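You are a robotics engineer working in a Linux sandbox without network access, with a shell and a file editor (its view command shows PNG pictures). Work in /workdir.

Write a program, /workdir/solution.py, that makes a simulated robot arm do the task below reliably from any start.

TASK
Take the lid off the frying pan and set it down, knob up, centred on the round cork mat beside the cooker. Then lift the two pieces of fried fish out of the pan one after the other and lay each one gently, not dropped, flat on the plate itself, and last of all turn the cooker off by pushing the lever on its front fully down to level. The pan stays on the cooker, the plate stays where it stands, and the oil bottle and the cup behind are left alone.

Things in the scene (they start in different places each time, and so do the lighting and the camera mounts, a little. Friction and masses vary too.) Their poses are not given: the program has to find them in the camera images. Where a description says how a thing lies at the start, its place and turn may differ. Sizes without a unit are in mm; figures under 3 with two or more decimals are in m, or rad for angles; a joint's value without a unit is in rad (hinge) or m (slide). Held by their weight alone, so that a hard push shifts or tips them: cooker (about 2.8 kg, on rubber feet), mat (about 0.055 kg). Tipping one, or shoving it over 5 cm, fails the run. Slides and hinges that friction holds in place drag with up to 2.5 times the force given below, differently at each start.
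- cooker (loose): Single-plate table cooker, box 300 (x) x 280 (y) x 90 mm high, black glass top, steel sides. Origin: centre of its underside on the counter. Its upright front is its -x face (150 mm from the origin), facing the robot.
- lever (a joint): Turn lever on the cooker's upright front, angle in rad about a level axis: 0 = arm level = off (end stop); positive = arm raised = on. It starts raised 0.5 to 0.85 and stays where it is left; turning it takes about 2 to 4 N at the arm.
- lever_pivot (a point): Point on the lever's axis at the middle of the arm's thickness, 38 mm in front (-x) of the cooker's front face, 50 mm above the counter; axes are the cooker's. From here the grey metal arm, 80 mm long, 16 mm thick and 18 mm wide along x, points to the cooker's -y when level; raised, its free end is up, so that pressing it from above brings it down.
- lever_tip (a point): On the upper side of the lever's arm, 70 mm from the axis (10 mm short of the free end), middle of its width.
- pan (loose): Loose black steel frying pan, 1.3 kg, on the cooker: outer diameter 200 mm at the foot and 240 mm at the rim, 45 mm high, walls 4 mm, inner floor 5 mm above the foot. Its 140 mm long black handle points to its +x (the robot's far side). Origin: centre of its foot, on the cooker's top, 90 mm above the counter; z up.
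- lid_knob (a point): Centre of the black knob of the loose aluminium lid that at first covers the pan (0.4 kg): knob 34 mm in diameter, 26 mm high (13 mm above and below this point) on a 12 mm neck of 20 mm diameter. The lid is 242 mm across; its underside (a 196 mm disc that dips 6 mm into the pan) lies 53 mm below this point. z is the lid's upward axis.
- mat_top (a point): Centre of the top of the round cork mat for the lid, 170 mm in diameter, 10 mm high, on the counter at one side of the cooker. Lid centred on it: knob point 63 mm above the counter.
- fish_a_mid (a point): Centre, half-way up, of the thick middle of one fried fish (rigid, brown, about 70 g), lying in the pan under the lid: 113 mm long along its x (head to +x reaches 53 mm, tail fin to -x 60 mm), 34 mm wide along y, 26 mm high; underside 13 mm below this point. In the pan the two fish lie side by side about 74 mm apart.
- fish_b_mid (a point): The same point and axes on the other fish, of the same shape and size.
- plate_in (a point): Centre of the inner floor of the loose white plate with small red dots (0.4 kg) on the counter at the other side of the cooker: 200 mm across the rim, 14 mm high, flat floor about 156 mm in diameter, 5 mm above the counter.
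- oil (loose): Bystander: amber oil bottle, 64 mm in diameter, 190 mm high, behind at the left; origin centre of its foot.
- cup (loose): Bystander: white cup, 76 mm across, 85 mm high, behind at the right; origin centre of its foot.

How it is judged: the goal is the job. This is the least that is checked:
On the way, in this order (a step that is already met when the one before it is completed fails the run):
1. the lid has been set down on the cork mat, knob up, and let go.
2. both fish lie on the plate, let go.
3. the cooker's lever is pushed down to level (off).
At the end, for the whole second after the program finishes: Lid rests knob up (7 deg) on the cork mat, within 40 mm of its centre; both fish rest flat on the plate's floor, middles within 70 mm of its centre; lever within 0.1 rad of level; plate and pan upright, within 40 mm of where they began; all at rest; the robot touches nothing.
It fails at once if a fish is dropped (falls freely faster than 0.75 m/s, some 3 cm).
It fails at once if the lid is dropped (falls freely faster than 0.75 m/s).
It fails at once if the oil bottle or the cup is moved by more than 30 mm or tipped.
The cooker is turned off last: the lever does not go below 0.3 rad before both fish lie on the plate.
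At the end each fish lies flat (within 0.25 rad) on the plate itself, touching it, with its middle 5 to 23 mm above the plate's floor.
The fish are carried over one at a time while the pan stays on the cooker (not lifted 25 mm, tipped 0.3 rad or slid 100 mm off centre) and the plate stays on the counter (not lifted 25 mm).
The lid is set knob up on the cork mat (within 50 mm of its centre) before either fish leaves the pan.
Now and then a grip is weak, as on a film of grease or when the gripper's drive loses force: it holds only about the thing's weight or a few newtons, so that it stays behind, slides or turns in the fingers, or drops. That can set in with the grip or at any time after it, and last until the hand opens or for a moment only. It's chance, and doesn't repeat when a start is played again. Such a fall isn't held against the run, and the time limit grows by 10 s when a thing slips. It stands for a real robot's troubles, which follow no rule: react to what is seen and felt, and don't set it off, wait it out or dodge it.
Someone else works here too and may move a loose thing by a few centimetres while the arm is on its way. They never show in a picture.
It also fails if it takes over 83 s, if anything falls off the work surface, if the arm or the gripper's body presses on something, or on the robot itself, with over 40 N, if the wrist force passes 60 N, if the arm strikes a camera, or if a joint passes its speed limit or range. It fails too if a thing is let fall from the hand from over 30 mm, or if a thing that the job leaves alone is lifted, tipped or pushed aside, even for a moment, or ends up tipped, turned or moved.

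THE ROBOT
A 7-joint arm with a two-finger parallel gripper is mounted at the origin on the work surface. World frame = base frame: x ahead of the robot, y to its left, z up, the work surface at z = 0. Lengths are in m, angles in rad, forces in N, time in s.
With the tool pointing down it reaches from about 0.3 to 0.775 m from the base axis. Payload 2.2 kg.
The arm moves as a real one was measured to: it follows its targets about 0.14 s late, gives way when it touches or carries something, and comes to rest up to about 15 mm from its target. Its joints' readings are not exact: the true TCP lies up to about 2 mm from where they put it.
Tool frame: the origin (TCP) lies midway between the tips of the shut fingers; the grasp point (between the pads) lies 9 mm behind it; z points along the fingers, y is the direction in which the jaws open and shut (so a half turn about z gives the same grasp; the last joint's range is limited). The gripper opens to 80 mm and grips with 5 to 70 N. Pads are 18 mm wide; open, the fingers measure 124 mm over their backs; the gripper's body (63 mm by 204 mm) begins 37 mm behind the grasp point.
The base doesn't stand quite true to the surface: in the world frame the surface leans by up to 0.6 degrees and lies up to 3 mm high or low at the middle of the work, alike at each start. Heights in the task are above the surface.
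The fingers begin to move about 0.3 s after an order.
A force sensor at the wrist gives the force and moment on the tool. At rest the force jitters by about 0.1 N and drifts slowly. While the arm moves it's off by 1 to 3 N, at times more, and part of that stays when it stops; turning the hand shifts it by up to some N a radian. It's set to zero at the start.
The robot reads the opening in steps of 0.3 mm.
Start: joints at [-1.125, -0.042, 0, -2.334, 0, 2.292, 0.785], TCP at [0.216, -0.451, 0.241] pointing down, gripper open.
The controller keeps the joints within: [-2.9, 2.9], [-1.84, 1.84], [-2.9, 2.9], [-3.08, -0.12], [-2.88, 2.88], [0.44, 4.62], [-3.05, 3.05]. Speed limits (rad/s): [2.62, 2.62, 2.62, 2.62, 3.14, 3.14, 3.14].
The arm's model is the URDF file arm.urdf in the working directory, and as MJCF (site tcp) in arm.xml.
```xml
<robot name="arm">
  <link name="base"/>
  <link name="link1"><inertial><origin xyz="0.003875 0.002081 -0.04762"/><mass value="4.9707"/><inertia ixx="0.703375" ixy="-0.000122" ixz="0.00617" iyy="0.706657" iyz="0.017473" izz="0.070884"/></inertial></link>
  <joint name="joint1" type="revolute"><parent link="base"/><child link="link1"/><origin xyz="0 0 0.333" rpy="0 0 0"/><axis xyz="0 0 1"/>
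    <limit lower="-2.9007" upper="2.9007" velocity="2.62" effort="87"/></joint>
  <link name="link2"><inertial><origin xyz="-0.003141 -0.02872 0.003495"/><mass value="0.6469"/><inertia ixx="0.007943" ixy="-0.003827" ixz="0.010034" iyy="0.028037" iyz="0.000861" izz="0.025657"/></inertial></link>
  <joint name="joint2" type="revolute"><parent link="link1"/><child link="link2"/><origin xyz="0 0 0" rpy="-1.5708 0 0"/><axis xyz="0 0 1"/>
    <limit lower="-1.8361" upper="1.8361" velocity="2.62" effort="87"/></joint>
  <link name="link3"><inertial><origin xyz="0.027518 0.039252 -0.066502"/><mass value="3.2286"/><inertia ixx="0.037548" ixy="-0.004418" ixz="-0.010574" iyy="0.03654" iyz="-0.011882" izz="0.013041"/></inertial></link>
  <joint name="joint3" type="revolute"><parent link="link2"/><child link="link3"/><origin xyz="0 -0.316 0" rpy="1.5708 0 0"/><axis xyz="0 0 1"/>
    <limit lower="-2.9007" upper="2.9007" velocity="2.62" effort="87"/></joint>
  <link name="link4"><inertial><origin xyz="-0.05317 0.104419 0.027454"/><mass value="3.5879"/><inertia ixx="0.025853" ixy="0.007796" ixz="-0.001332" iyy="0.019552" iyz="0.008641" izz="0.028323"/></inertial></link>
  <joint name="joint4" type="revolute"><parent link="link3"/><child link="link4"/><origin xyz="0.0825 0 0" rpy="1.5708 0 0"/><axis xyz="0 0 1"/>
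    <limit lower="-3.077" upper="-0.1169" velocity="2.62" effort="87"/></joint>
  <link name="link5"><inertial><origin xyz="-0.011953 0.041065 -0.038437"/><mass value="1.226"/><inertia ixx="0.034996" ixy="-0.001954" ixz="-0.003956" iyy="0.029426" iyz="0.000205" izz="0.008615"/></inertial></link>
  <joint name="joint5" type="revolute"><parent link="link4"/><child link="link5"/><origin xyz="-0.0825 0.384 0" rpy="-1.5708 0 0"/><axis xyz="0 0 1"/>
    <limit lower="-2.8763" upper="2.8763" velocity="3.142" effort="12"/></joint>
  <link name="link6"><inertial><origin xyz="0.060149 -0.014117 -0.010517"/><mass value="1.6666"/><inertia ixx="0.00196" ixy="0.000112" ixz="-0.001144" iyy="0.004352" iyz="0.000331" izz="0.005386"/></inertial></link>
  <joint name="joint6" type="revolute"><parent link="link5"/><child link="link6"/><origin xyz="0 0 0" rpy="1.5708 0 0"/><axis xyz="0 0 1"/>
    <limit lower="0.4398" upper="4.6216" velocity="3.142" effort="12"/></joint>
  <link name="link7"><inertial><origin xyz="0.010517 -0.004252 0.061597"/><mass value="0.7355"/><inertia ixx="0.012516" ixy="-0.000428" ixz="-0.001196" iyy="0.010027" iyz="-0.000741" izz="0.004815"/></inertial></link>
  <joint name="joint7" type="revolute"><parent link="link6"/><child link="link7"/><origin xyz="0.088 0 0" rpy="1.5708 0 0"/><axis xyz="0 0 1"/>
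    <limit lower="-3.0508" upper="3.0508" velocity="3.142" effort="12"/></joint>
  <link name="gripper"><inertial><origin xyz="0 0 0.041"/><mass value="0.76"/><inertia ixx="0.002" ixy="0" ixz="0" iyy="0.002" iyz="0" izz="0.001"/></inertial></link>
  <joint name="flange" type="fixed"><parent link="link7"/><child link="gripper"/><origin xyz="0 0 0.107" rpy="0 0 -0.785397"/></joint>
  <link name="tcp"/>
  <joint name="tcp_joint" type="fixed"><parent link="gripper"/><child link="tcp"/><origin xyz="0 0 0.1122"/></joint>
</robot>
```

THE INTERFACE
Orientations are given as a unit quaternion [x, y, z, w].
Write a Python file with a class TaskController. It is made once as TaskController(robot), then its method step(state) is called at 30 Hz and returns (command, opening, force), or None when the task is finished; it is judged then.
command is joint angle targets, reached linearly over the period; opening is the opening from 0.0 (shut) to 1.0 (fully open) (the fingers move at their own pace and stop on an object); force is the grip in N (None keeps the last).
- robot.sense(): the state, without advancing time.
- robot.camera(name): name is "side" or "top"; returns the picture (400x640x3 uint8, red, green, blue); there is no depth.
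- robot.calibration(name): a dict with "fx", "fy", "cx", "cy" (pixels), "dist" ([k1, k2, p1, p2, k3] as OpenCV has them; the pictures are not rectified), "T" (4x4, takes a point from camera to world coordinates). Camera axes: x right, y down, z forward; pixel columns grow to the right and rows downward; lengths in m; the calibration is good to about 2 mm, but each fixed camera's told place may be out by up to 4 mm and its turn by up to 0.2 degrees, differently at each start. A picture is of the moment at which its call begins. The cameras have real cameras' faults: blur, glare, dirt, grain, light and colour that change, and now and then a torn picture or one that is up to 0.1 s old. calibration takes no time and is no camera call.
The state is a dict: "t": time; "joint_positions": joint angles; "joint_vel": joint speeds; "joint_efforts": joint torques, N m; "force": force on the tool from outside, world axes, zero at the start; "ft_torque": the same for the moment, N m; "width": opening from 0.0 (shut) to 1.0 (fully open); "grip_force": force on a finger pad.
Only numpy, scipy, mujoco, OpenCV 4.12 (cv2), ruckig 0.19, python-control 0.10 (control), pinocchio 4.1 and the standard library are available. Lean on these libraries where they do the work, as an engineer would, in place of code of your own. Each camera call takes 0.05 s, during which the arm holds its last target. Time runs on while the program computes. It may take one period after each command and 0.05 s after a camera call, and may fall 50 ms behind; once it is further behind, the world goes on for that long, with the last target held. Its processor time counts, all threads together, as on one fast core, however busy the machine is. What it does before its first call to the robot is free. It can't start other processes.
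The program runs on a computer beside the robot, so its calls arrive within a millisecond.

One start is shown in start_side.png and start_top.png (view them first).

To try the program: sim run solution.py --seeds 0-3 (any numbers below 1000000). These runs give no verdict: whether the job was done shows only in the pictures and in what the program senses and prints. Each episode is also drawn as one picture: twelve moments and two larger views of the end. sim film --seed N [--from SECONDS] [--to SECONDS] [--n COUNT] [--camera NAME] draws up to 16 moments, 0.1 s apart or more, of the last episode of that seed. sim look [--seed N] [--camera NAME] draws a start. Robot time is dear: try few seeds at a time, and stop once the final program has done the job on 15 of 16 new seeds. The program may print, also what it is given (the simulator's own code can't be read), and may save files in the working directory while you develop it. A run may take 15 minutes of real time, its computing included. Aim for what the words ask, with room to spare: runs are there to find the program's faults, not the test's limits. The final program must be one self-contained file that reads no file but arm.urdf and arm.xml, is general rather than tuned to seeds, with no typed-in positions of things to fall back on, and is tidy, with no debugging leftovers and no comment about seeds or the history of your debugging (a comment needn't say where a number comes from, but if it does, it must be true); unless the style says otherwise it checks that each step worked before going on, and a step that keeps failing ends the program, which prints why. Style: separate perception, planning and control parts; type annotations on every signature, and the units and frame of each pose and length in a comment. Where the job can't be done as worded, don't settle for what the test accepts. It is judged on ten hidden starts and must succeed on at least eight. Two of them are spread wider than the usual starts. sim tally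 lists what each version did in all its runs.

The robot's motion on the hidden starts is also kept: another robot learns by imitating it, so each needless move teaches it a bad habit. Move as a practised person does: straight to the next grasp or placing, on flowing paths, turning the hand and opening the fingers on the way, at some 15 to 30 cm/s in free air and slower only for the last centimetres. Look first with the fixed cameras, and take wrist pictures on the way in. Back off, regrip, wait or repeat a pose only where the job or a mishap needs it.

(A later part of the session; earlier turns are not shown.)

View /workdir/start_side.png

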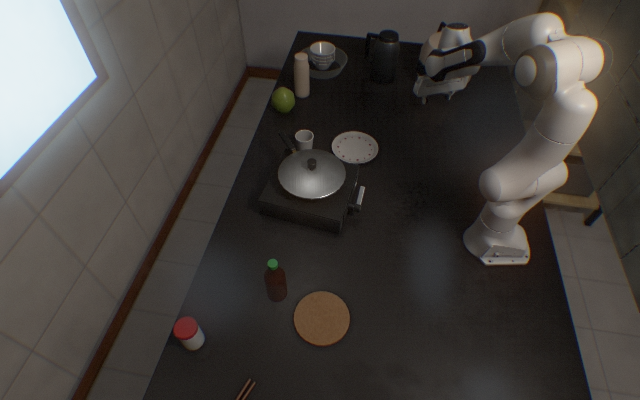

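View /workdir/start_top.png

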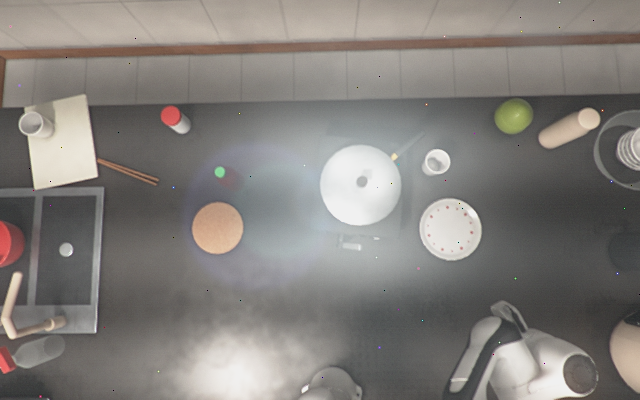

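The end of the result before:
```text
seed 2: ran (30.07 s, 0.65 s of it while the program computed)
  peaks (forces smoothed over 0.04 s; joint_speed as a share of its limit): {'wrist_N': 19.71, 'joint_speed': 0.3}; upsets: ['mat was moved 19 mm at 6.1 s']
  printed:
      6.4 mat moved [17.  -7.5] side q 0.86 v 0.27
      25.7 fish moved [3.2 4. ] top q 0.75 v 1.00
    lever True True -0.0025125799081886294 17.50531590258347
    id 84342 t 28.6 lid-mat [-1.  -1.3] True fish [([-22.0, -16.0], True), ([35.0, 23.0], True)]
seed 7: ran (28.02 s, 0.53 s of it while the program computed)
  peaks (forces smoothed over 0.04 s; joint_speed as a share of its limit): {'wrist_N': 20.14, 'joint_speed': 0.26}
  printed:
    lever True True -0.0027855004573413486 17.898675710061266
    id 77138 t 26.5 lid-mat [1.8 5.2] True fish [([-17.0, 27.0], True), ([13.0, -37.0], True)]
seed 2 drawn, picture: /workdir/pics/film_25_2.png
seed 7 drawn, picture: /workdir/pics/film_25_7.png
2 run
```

```bash
cd /workdir; cat > dev/pl.py <<'E'
import pickle,sys
exec(open('solution.py').read())
import matplotlib; matplotlib.use('Agg'); import matplotlib.pyplot as P
K=Kinematics();R=pickle.load(open(f'data/run{sys.argv[1]}.pkl','rb'));log=R['log']
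t=np.array([l[0]['t'] for l in log]);p=np.array([K.pose(l[0]['joint_positions']) for l in log]);r=np.array([l[2] for l in log]);tr=np.array([l[3] for l in log])
f,a=P.subplots(6,1,figsize=(19,14),sharex=True)
a[0].plot(t,p[:,:3]);a[0].plot(t,p[:,3]/4);a[1].plot(t,np.linalg.norm(np.gradient(p[:,:3],t,axis=0),axis=1));a[1].plot([x[0] for x in R['pics']],[.01*(x[1]=='top') for x in R['pics']],'r.')
a[2].plot(t,1e3*(p-np.array([np.interp(t-.02,tr,x) for x in r.T]).T)[:,:3]);a[2].set_ylim(-10,10)
a[3].plot(t,[l[0]['force'] for l in log]);a[4].plot(t,[[l[0]['width']*80,l[0]['grip_force']] for l in log]);a[5].plot(t,p[:,2]);a[5].plot(t,p[:,4:])
for x in a:x.grid()
if len(sys.argv)>2:a[0].set_xlim(float(sys.argv[2]),float(sys.argv[3]))
P.tight_layout();P.savefig('pics/id.png')
g=np.diff(t);print('gaps',[(round(x,1),round(y,2)) for x,y in zip(t.tolist(),g.tolist()) if y>.09])
for e in R['ev']:
    if e[0]>0 and (len(sys.argv)<3 or float(sys.argv[2])<e[0]<float(sys.argv[3])):print('%.1f'%e[0],e[1],e[2],((e[4][:3]-e[3])*1e3).round(1),e[4].round(3),'q %.2f v %.2f'%e[5:])
E
python dev/pl.py 84342
```

View /workdir/pics/id.png

View /workdir/pics/film_25_2.png

```text
gaps [(0.1, 0.71), (7.6, 0.33), (15.0, 0.38), (22.7, 0.33)]
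0.1 lid top+side [115.  32.   0.] [0.645 0.032 0.137 0.    0.    0.   ] q 0.79 v 2.00
0.1 mat top+side [-69.5 431.5   0. ] [0.46  0.432 0.008 0.    0.    0.   ] q 0.83 v 2.00
0.1 plate top+side [ -61.  -432.7    0. ] [ 0.469 -0.433  0.013  0.     0.     0.   ] q 0.84 v 2.00
0.1 lever top+side [-33.5 -65.2   0. ] [ 0.474  0.095  0.05  -0.6    0.    -0.785] q 0.51 v 2.00
0.1 lever top+side [-15.7 -43.2   0. ] [ 0.474  0.095  0.05  -0.594  0.    -0.785] q 0.51 v 2.00
0.1 lever top+side [-21. -38.   0.] [ 0.455  0.076  0.05  -0.075  0.    -0.875] q 0.82 v 2.00
0.1 lever top+side [-11.  -11.7   0. ] [ 0.454  0.076  0.05  -0.056  0.    -0.883] q 0.82 v 2.00
0.1 lever top+side [-5.  15.5  0. ] [ 0.454  0.075  0.05  -0.05   0.    -0.89 ] q 0.82 v 2.00
0.1 lever top+side [-2.5 44.   0. ] [ 0.454  0.076  0.05  -0.075  0.    -0.875] q 0.82 v 2.00
0.1 lever top+side [-4.5 72.   0. ] [ 0.454  0.076  0.05  -0.069  0.    -0.883] q 0.82 v 2.00
0.1 lever top+side [-11.   99.2   0. ] [ 0.454  0.076  0.05  -0.056  0.    -0.883] q 0.82 v 2.00
0.1 lever top+side [-25.   97.5   0. ] [ 0.451  0.048  0.05   0.188  0.    -1.325] q 0.72 v 2.00
0.1 lever top+side [-18.  63.   0.] [ 0.472 -0.011  0.05   0.519  0.     0.282] q 0.27 v 2.00
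0.1 lever top+side [-24.7  47.2   0. ] [ 0.483 -0.049  0.05   0.781  0.    -0.595] q 0.18 v 2.00
0.1 oil top+side [205.5 322.2   0. ] [0.736 0.322 0.182 0.    0.    0.   ] q 0.84 v 2.00
0.1 cup top+side [ 228.2 -290.8    0. ] [ 0.758 -0.291  0.085  0.     0.     0.   ] q 0.74 v 2.00
1.5 lid side [ 0.2 -1.   0. ] [0.645 0.031 0.137 0.    0.    0.   ] q 0.76 v 1.00
2.2 lid top [0.2 1.5 0. ] [0.645 0.033 0.137 0.    0.    0.   ] q 0.82 v 1.00
2.9 lid side [ 0.2 -1.   0. ] [0.645 0.031 0.137 0.    0.    0.   ] q 0.75 v 1.00
3.2 lid side [ 0.2 -1.5  0. ] [0.645 0.03  0.137 0.    0.    0.   ] q 0.78 v 0.87
5.1 mat top [0. 0. 0.] [0.46  0.432 0.008 0.    0.    0.   ] q 0.81 v 1.00
5.8 mat side [ 0.  -0.2  0. ] [0.46  0.431 0.008 0.    0.    0.   ] q 0.85 v 1.00
6.1 mat side [0.  0.3 0. ] [0.46  0.432 0.008 0.    0.    0.   ] q 0.85 v 0.72
6.4 mat side [17.  -7.5  0. ] [0.477 0.424 0.008 0.    0.    0.   ] q 0.86 v 0.27
7.6 pan top+side [ 0.5 -1.3  0. ] [0.645 0.031 0.095 0.    0.    0.   ] q 0.72 v 2.00
7.6 fish top+side [30.5 24.2  0. ] [0.675 0.056 0.108 2.259 0.    0.   ] q 0.70 v 2.00
7.6 fish top+side [-23.2 -25.2   0. ] [0.622 0.007 0.108 2.117 0.    0.   ] q 0.70 v 2.00
8.9 fish side [-1.8  2.8  0. ] [0.674 0.059 0.108 2.319 0.    0.   ] q 0.72 v 1.00
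8.9 lid side [-0.8 -0.5  0. ] [0.476 0.423 0.018 0.    0.    0.   ] q 0.84 v 0.70
9.6 fish top [ 1.  -2.5  0. ] [0.676 0.054 0.108 2.251 0.    0.   ] q 0.69 v 1.00
10.0 fish top [ 24.5 -13.7   0. ] [0.7   0.042 0.108 2.194 0.    0.   ] q 0.48 v 0.50
12.0 plate top [ 0.  -0.3  0. ] [ 0.469 -0.433  0.013  0.     0.     0.   ] q 0.84 v 1.00
12.7 plate top [ 0.  -0.3  0. ] [ 0.469 -0.433  0.013  0.     0.     0.   ] q 0.82 v 0.78
13.7 plate side [-0.2  1.3  0. ] [ 0.469 -0.431  0.013  0.     0.     0.   ] q 0.82 v 0.43
14.0 plate side [-0.5  1.   0. ] [ 0.469 -0.431  0.013  0.     0.     0.   ] q 0.82 v 0.62
15.0 pan top+side [ 0.8 -1.5  0. ] [0.646 0.03  0.095 0.    0.    0.   ] q 0.73 v 2.00
15.0 lever top+side [0. 0. 0.] [ 0.454  0.076  0.05  -0.056  0.    -0.883] q 0.83 v 2.00
15.0 fish top+side [ 0.5 -0.3  0. ] [0.622 0.006 0.108 2.102 0.    0.   ] q 0.70 v 2.00
16.4 fish top [0.2 0.  0. ] [0.622 0.007 0.108 2.08  0.    0.   ] q 0.68 v 1.00
17.1 fish side [0.2 0.5 0. ] [0.622 0.007 0.108 2.125 0.    0.   ] q 0.73 v 1.00
17.4 fish top [ 3.  -2.8  0. ] [0.625 0.004 0.108 2.087 0.    0.   ] q 0.66 v 1.00
17.7 fish side [0.2 1.2 0. ] [0.622 0.008 0.108 2.117 0.    0.   ] q 0.71 v 1.00
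18.1 fish side [-0.8  2.5  0. ] [0.621 0.009 0.108 2.117 0.    0.   ] q 0.71 v 0.86
19.9 plate top [ 0.  -0.3  0. ] [ 0.469 -0.433  0.013  0.     0.     0.   ] q 0.83 v 1.00
20.6 plate top [ 0.  -0.3  0. ] [ 0.469 -0.433  0.013  0.     0.     0.   ] q 0.82 v 0.55
20.9 plate top [ 0.5 -1.5  0. ] [ 0.47  -0.434  0.013  0.     0.     0.   ] q 0.82 v 0.27
21.5 plate side [-0.5  1.   0. ] [ 0.469 -0.431  0.013  0.     0.     0.   ] q 0.82 v 0.52
22.7 pan top+side [ 0.8 -1.   0. ] [0.646 0.031 0.095 0.    0.    0.   ] q 0.74 v 2.00
22.7 lever top+side [0. 0. 0.] [ 0.454  0.076  0.05  -0.056  0.    -0.883] q 0.83 v 2.00
22.7 fish top+side [-48.8  52.2   0. ] [ 0.396 -0.4    0.018 -1.157  0.     0.   ] q 0.36 v 0.29
24.0 lever top [ 0.2 -2.3  0. ] [ 0.455  0.073  0.05  -0.069  0.    -0.935] q 0.79 v 1.00
24.7 lever side [0.2 3.5 0. ] [ 0.455  0.079  0.05  -0.056  0.    -0.68 ] q 0.88 v 1.00
25.0 lever side [0.2 3.  0. ] [ 0.455  0.079  0.05  -0.069  0.    -0.68 ] q 0.88 v 1.00
25.4 lever side [0.5 3.  0. ] [ 0.455  0.079  0.05  -0.075  0.    -0.695] q 0.87 v 1.00
25.7 fish top [3.2 4.  0. ] [ 0.448 -0.449  0.018 -0.794  0.     0.   ] q 0.75 v 1.00
25.7 fish top [1.  3.5 0. ] [ 0.504 -0.409  0.018 -1.049  0.     0.   ] q 0.72 v 1.00
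```

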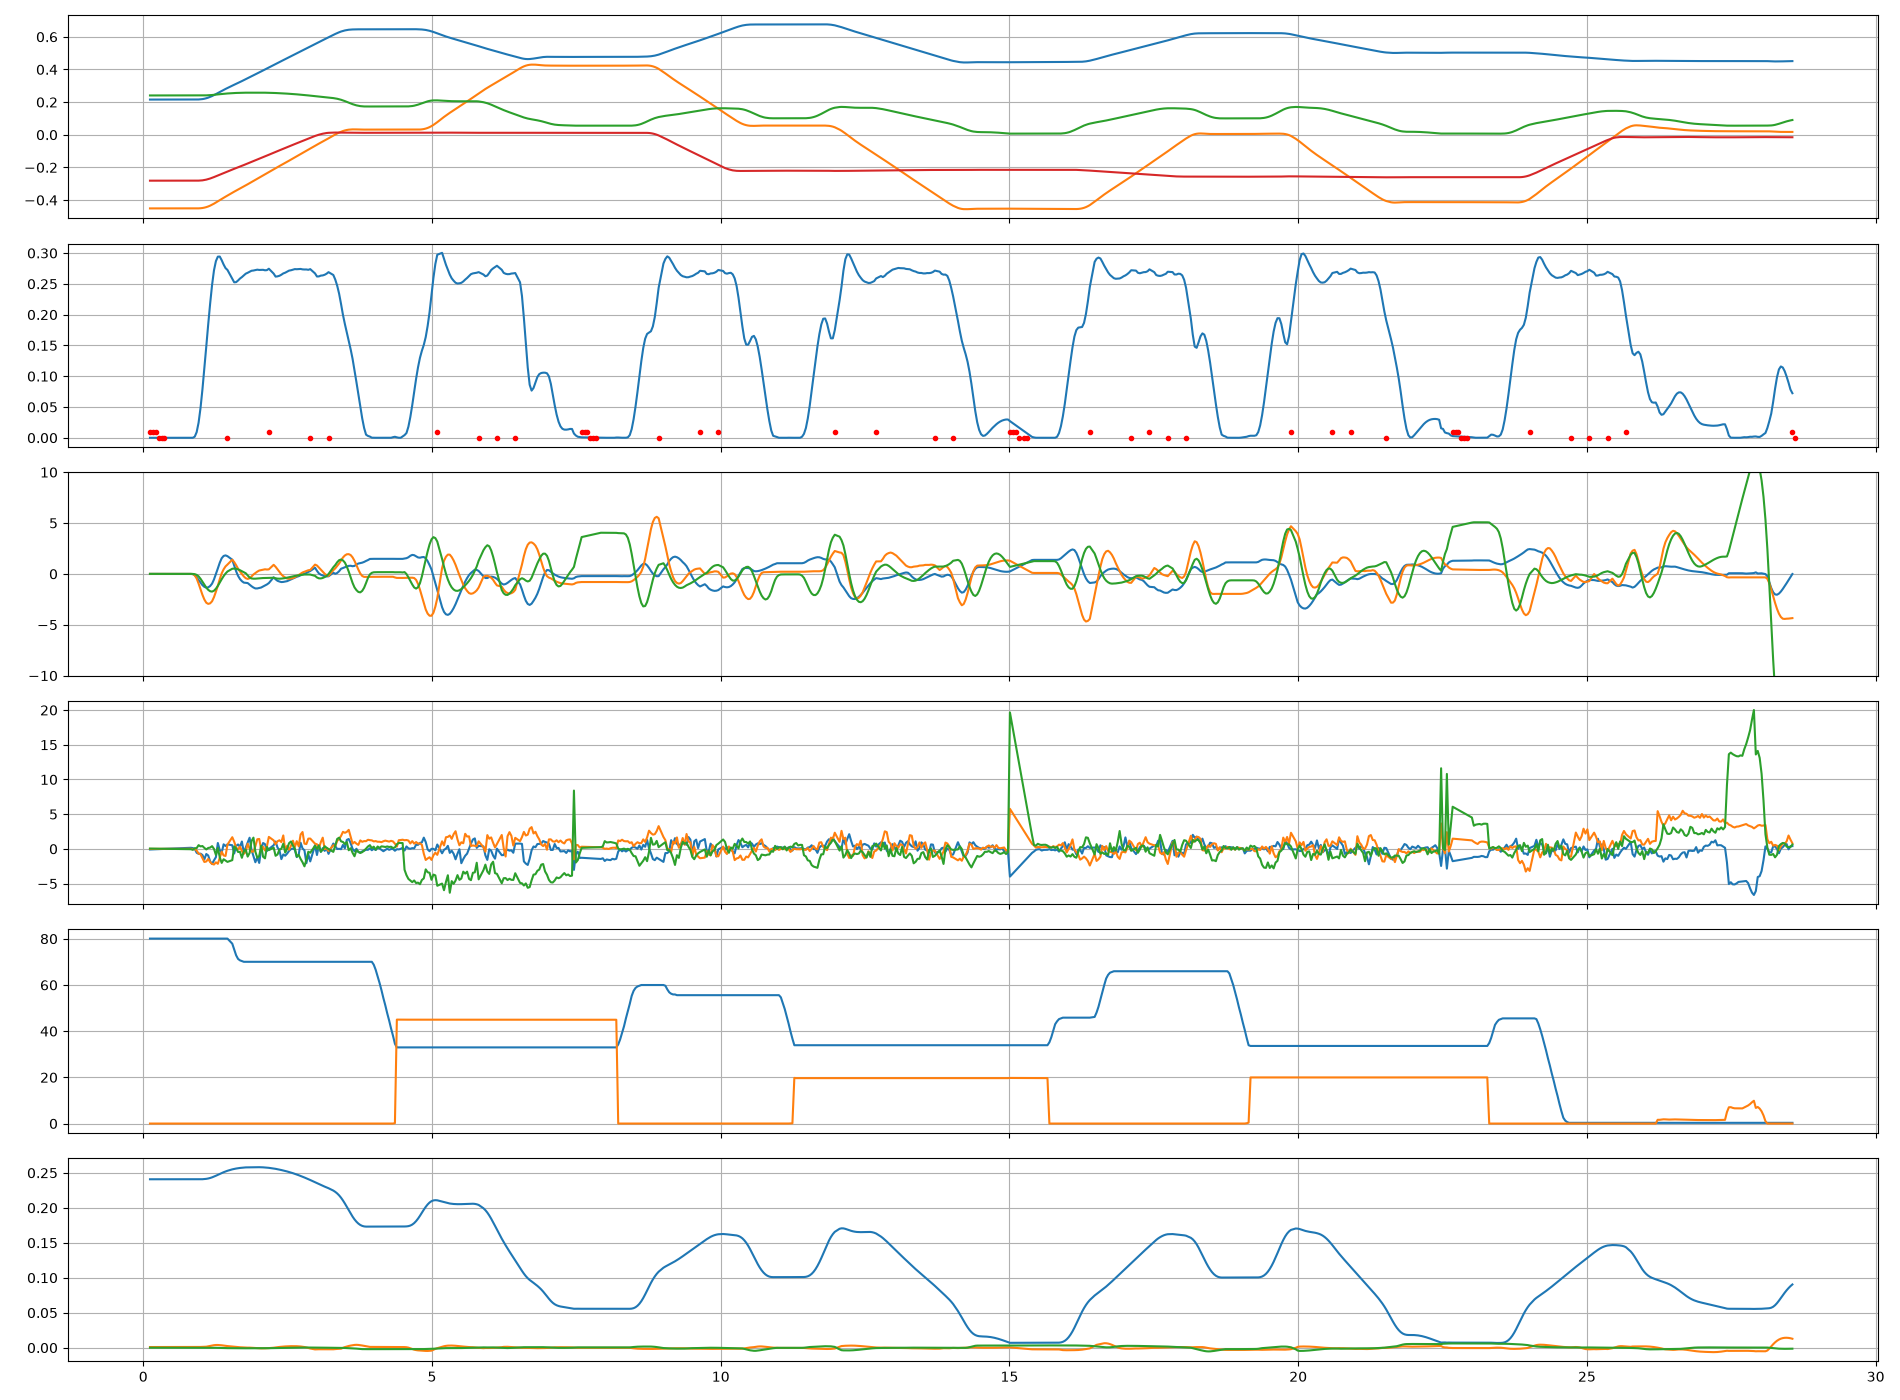

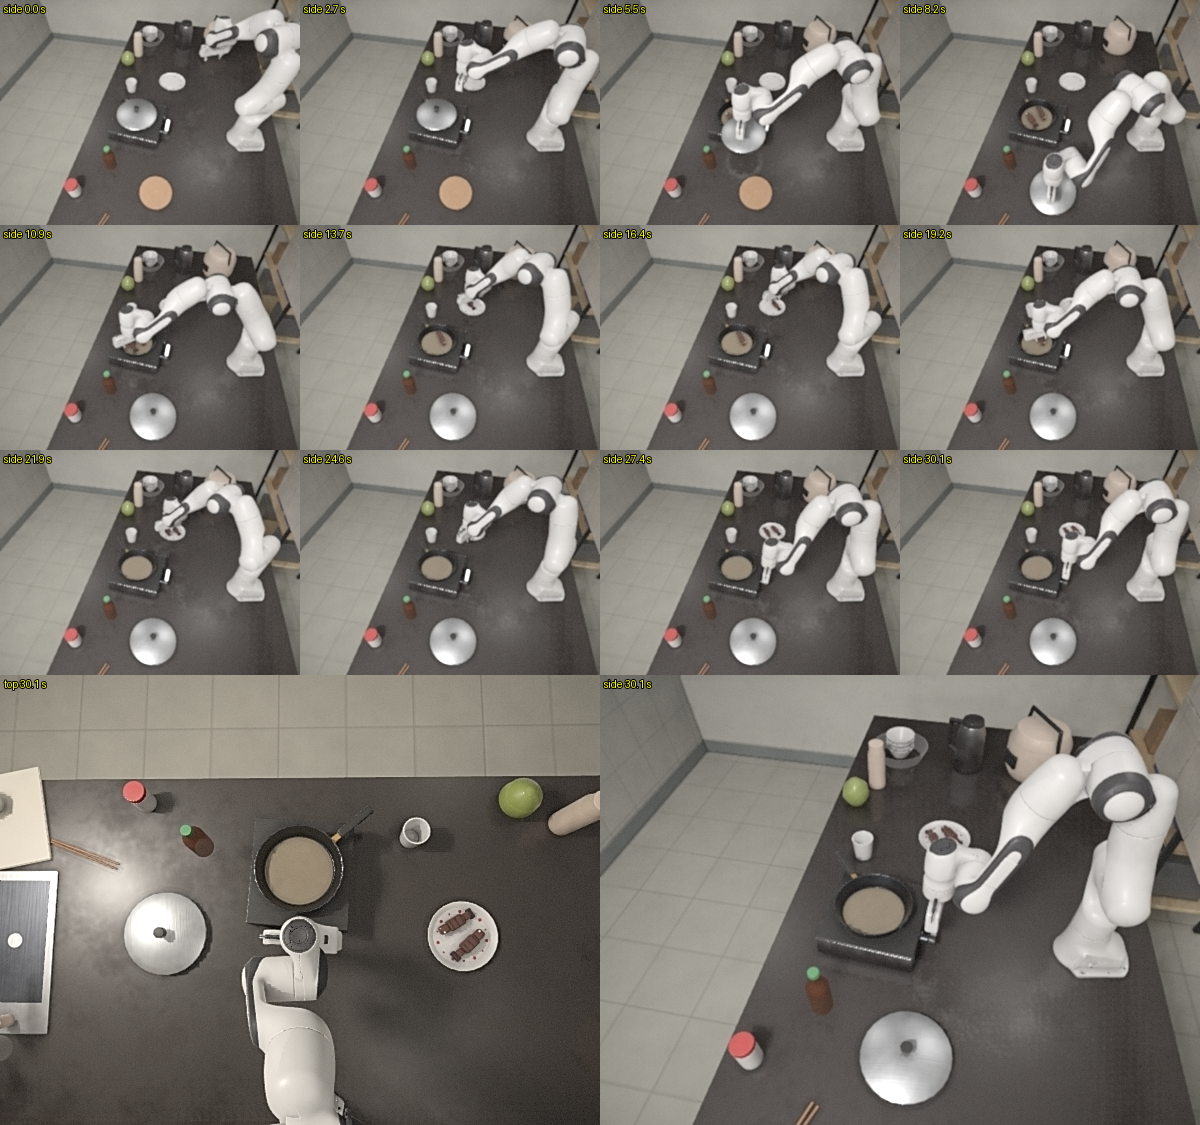

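```bash
cd /workdir; cat > dev/mask.py <<'E'
import pickle,sys
exec(open('solution.py').read())
K=Kinematics();R=pickle.load(open(f'data/run{sys.argv[1]}.pkl','rb'));out=[];last=(0,0)
a,b=map(float,sys.argv[2:4])
for t,n,im,q,w,h in R['pics']:
    if not a<t<b or (n==last[1] and t-last[0]<.13): continue
    last=(t,n);c=Camera(n,R['cal'][n]);m=c.clear_mask(K.blockers(q,w*.08,{None:None,'lid':LID,'fish':FISH}[h]))
    im=im[...,::-1].copy();cv2.drawContours(im,cv2.findContours(1-m,cv2.RETR_LIST,1)[0],-1,(0,255,0));im=im[60:380,140:540].copy();cv2.putText(im,'%.1f'%t,(5,15),0,.5,(0,255,255));out.append(im)
out=out[:20];out+=[out[0]*0]*(-len(out)%5)
cv2.imwrite('pics/z.png',np.vstack([np.hstack(out[i:i+5]) for i in range(0,len(out),5)]))
E
python dev/mask.py 84342 3 18.5
```

View /workdir/pics/z.png

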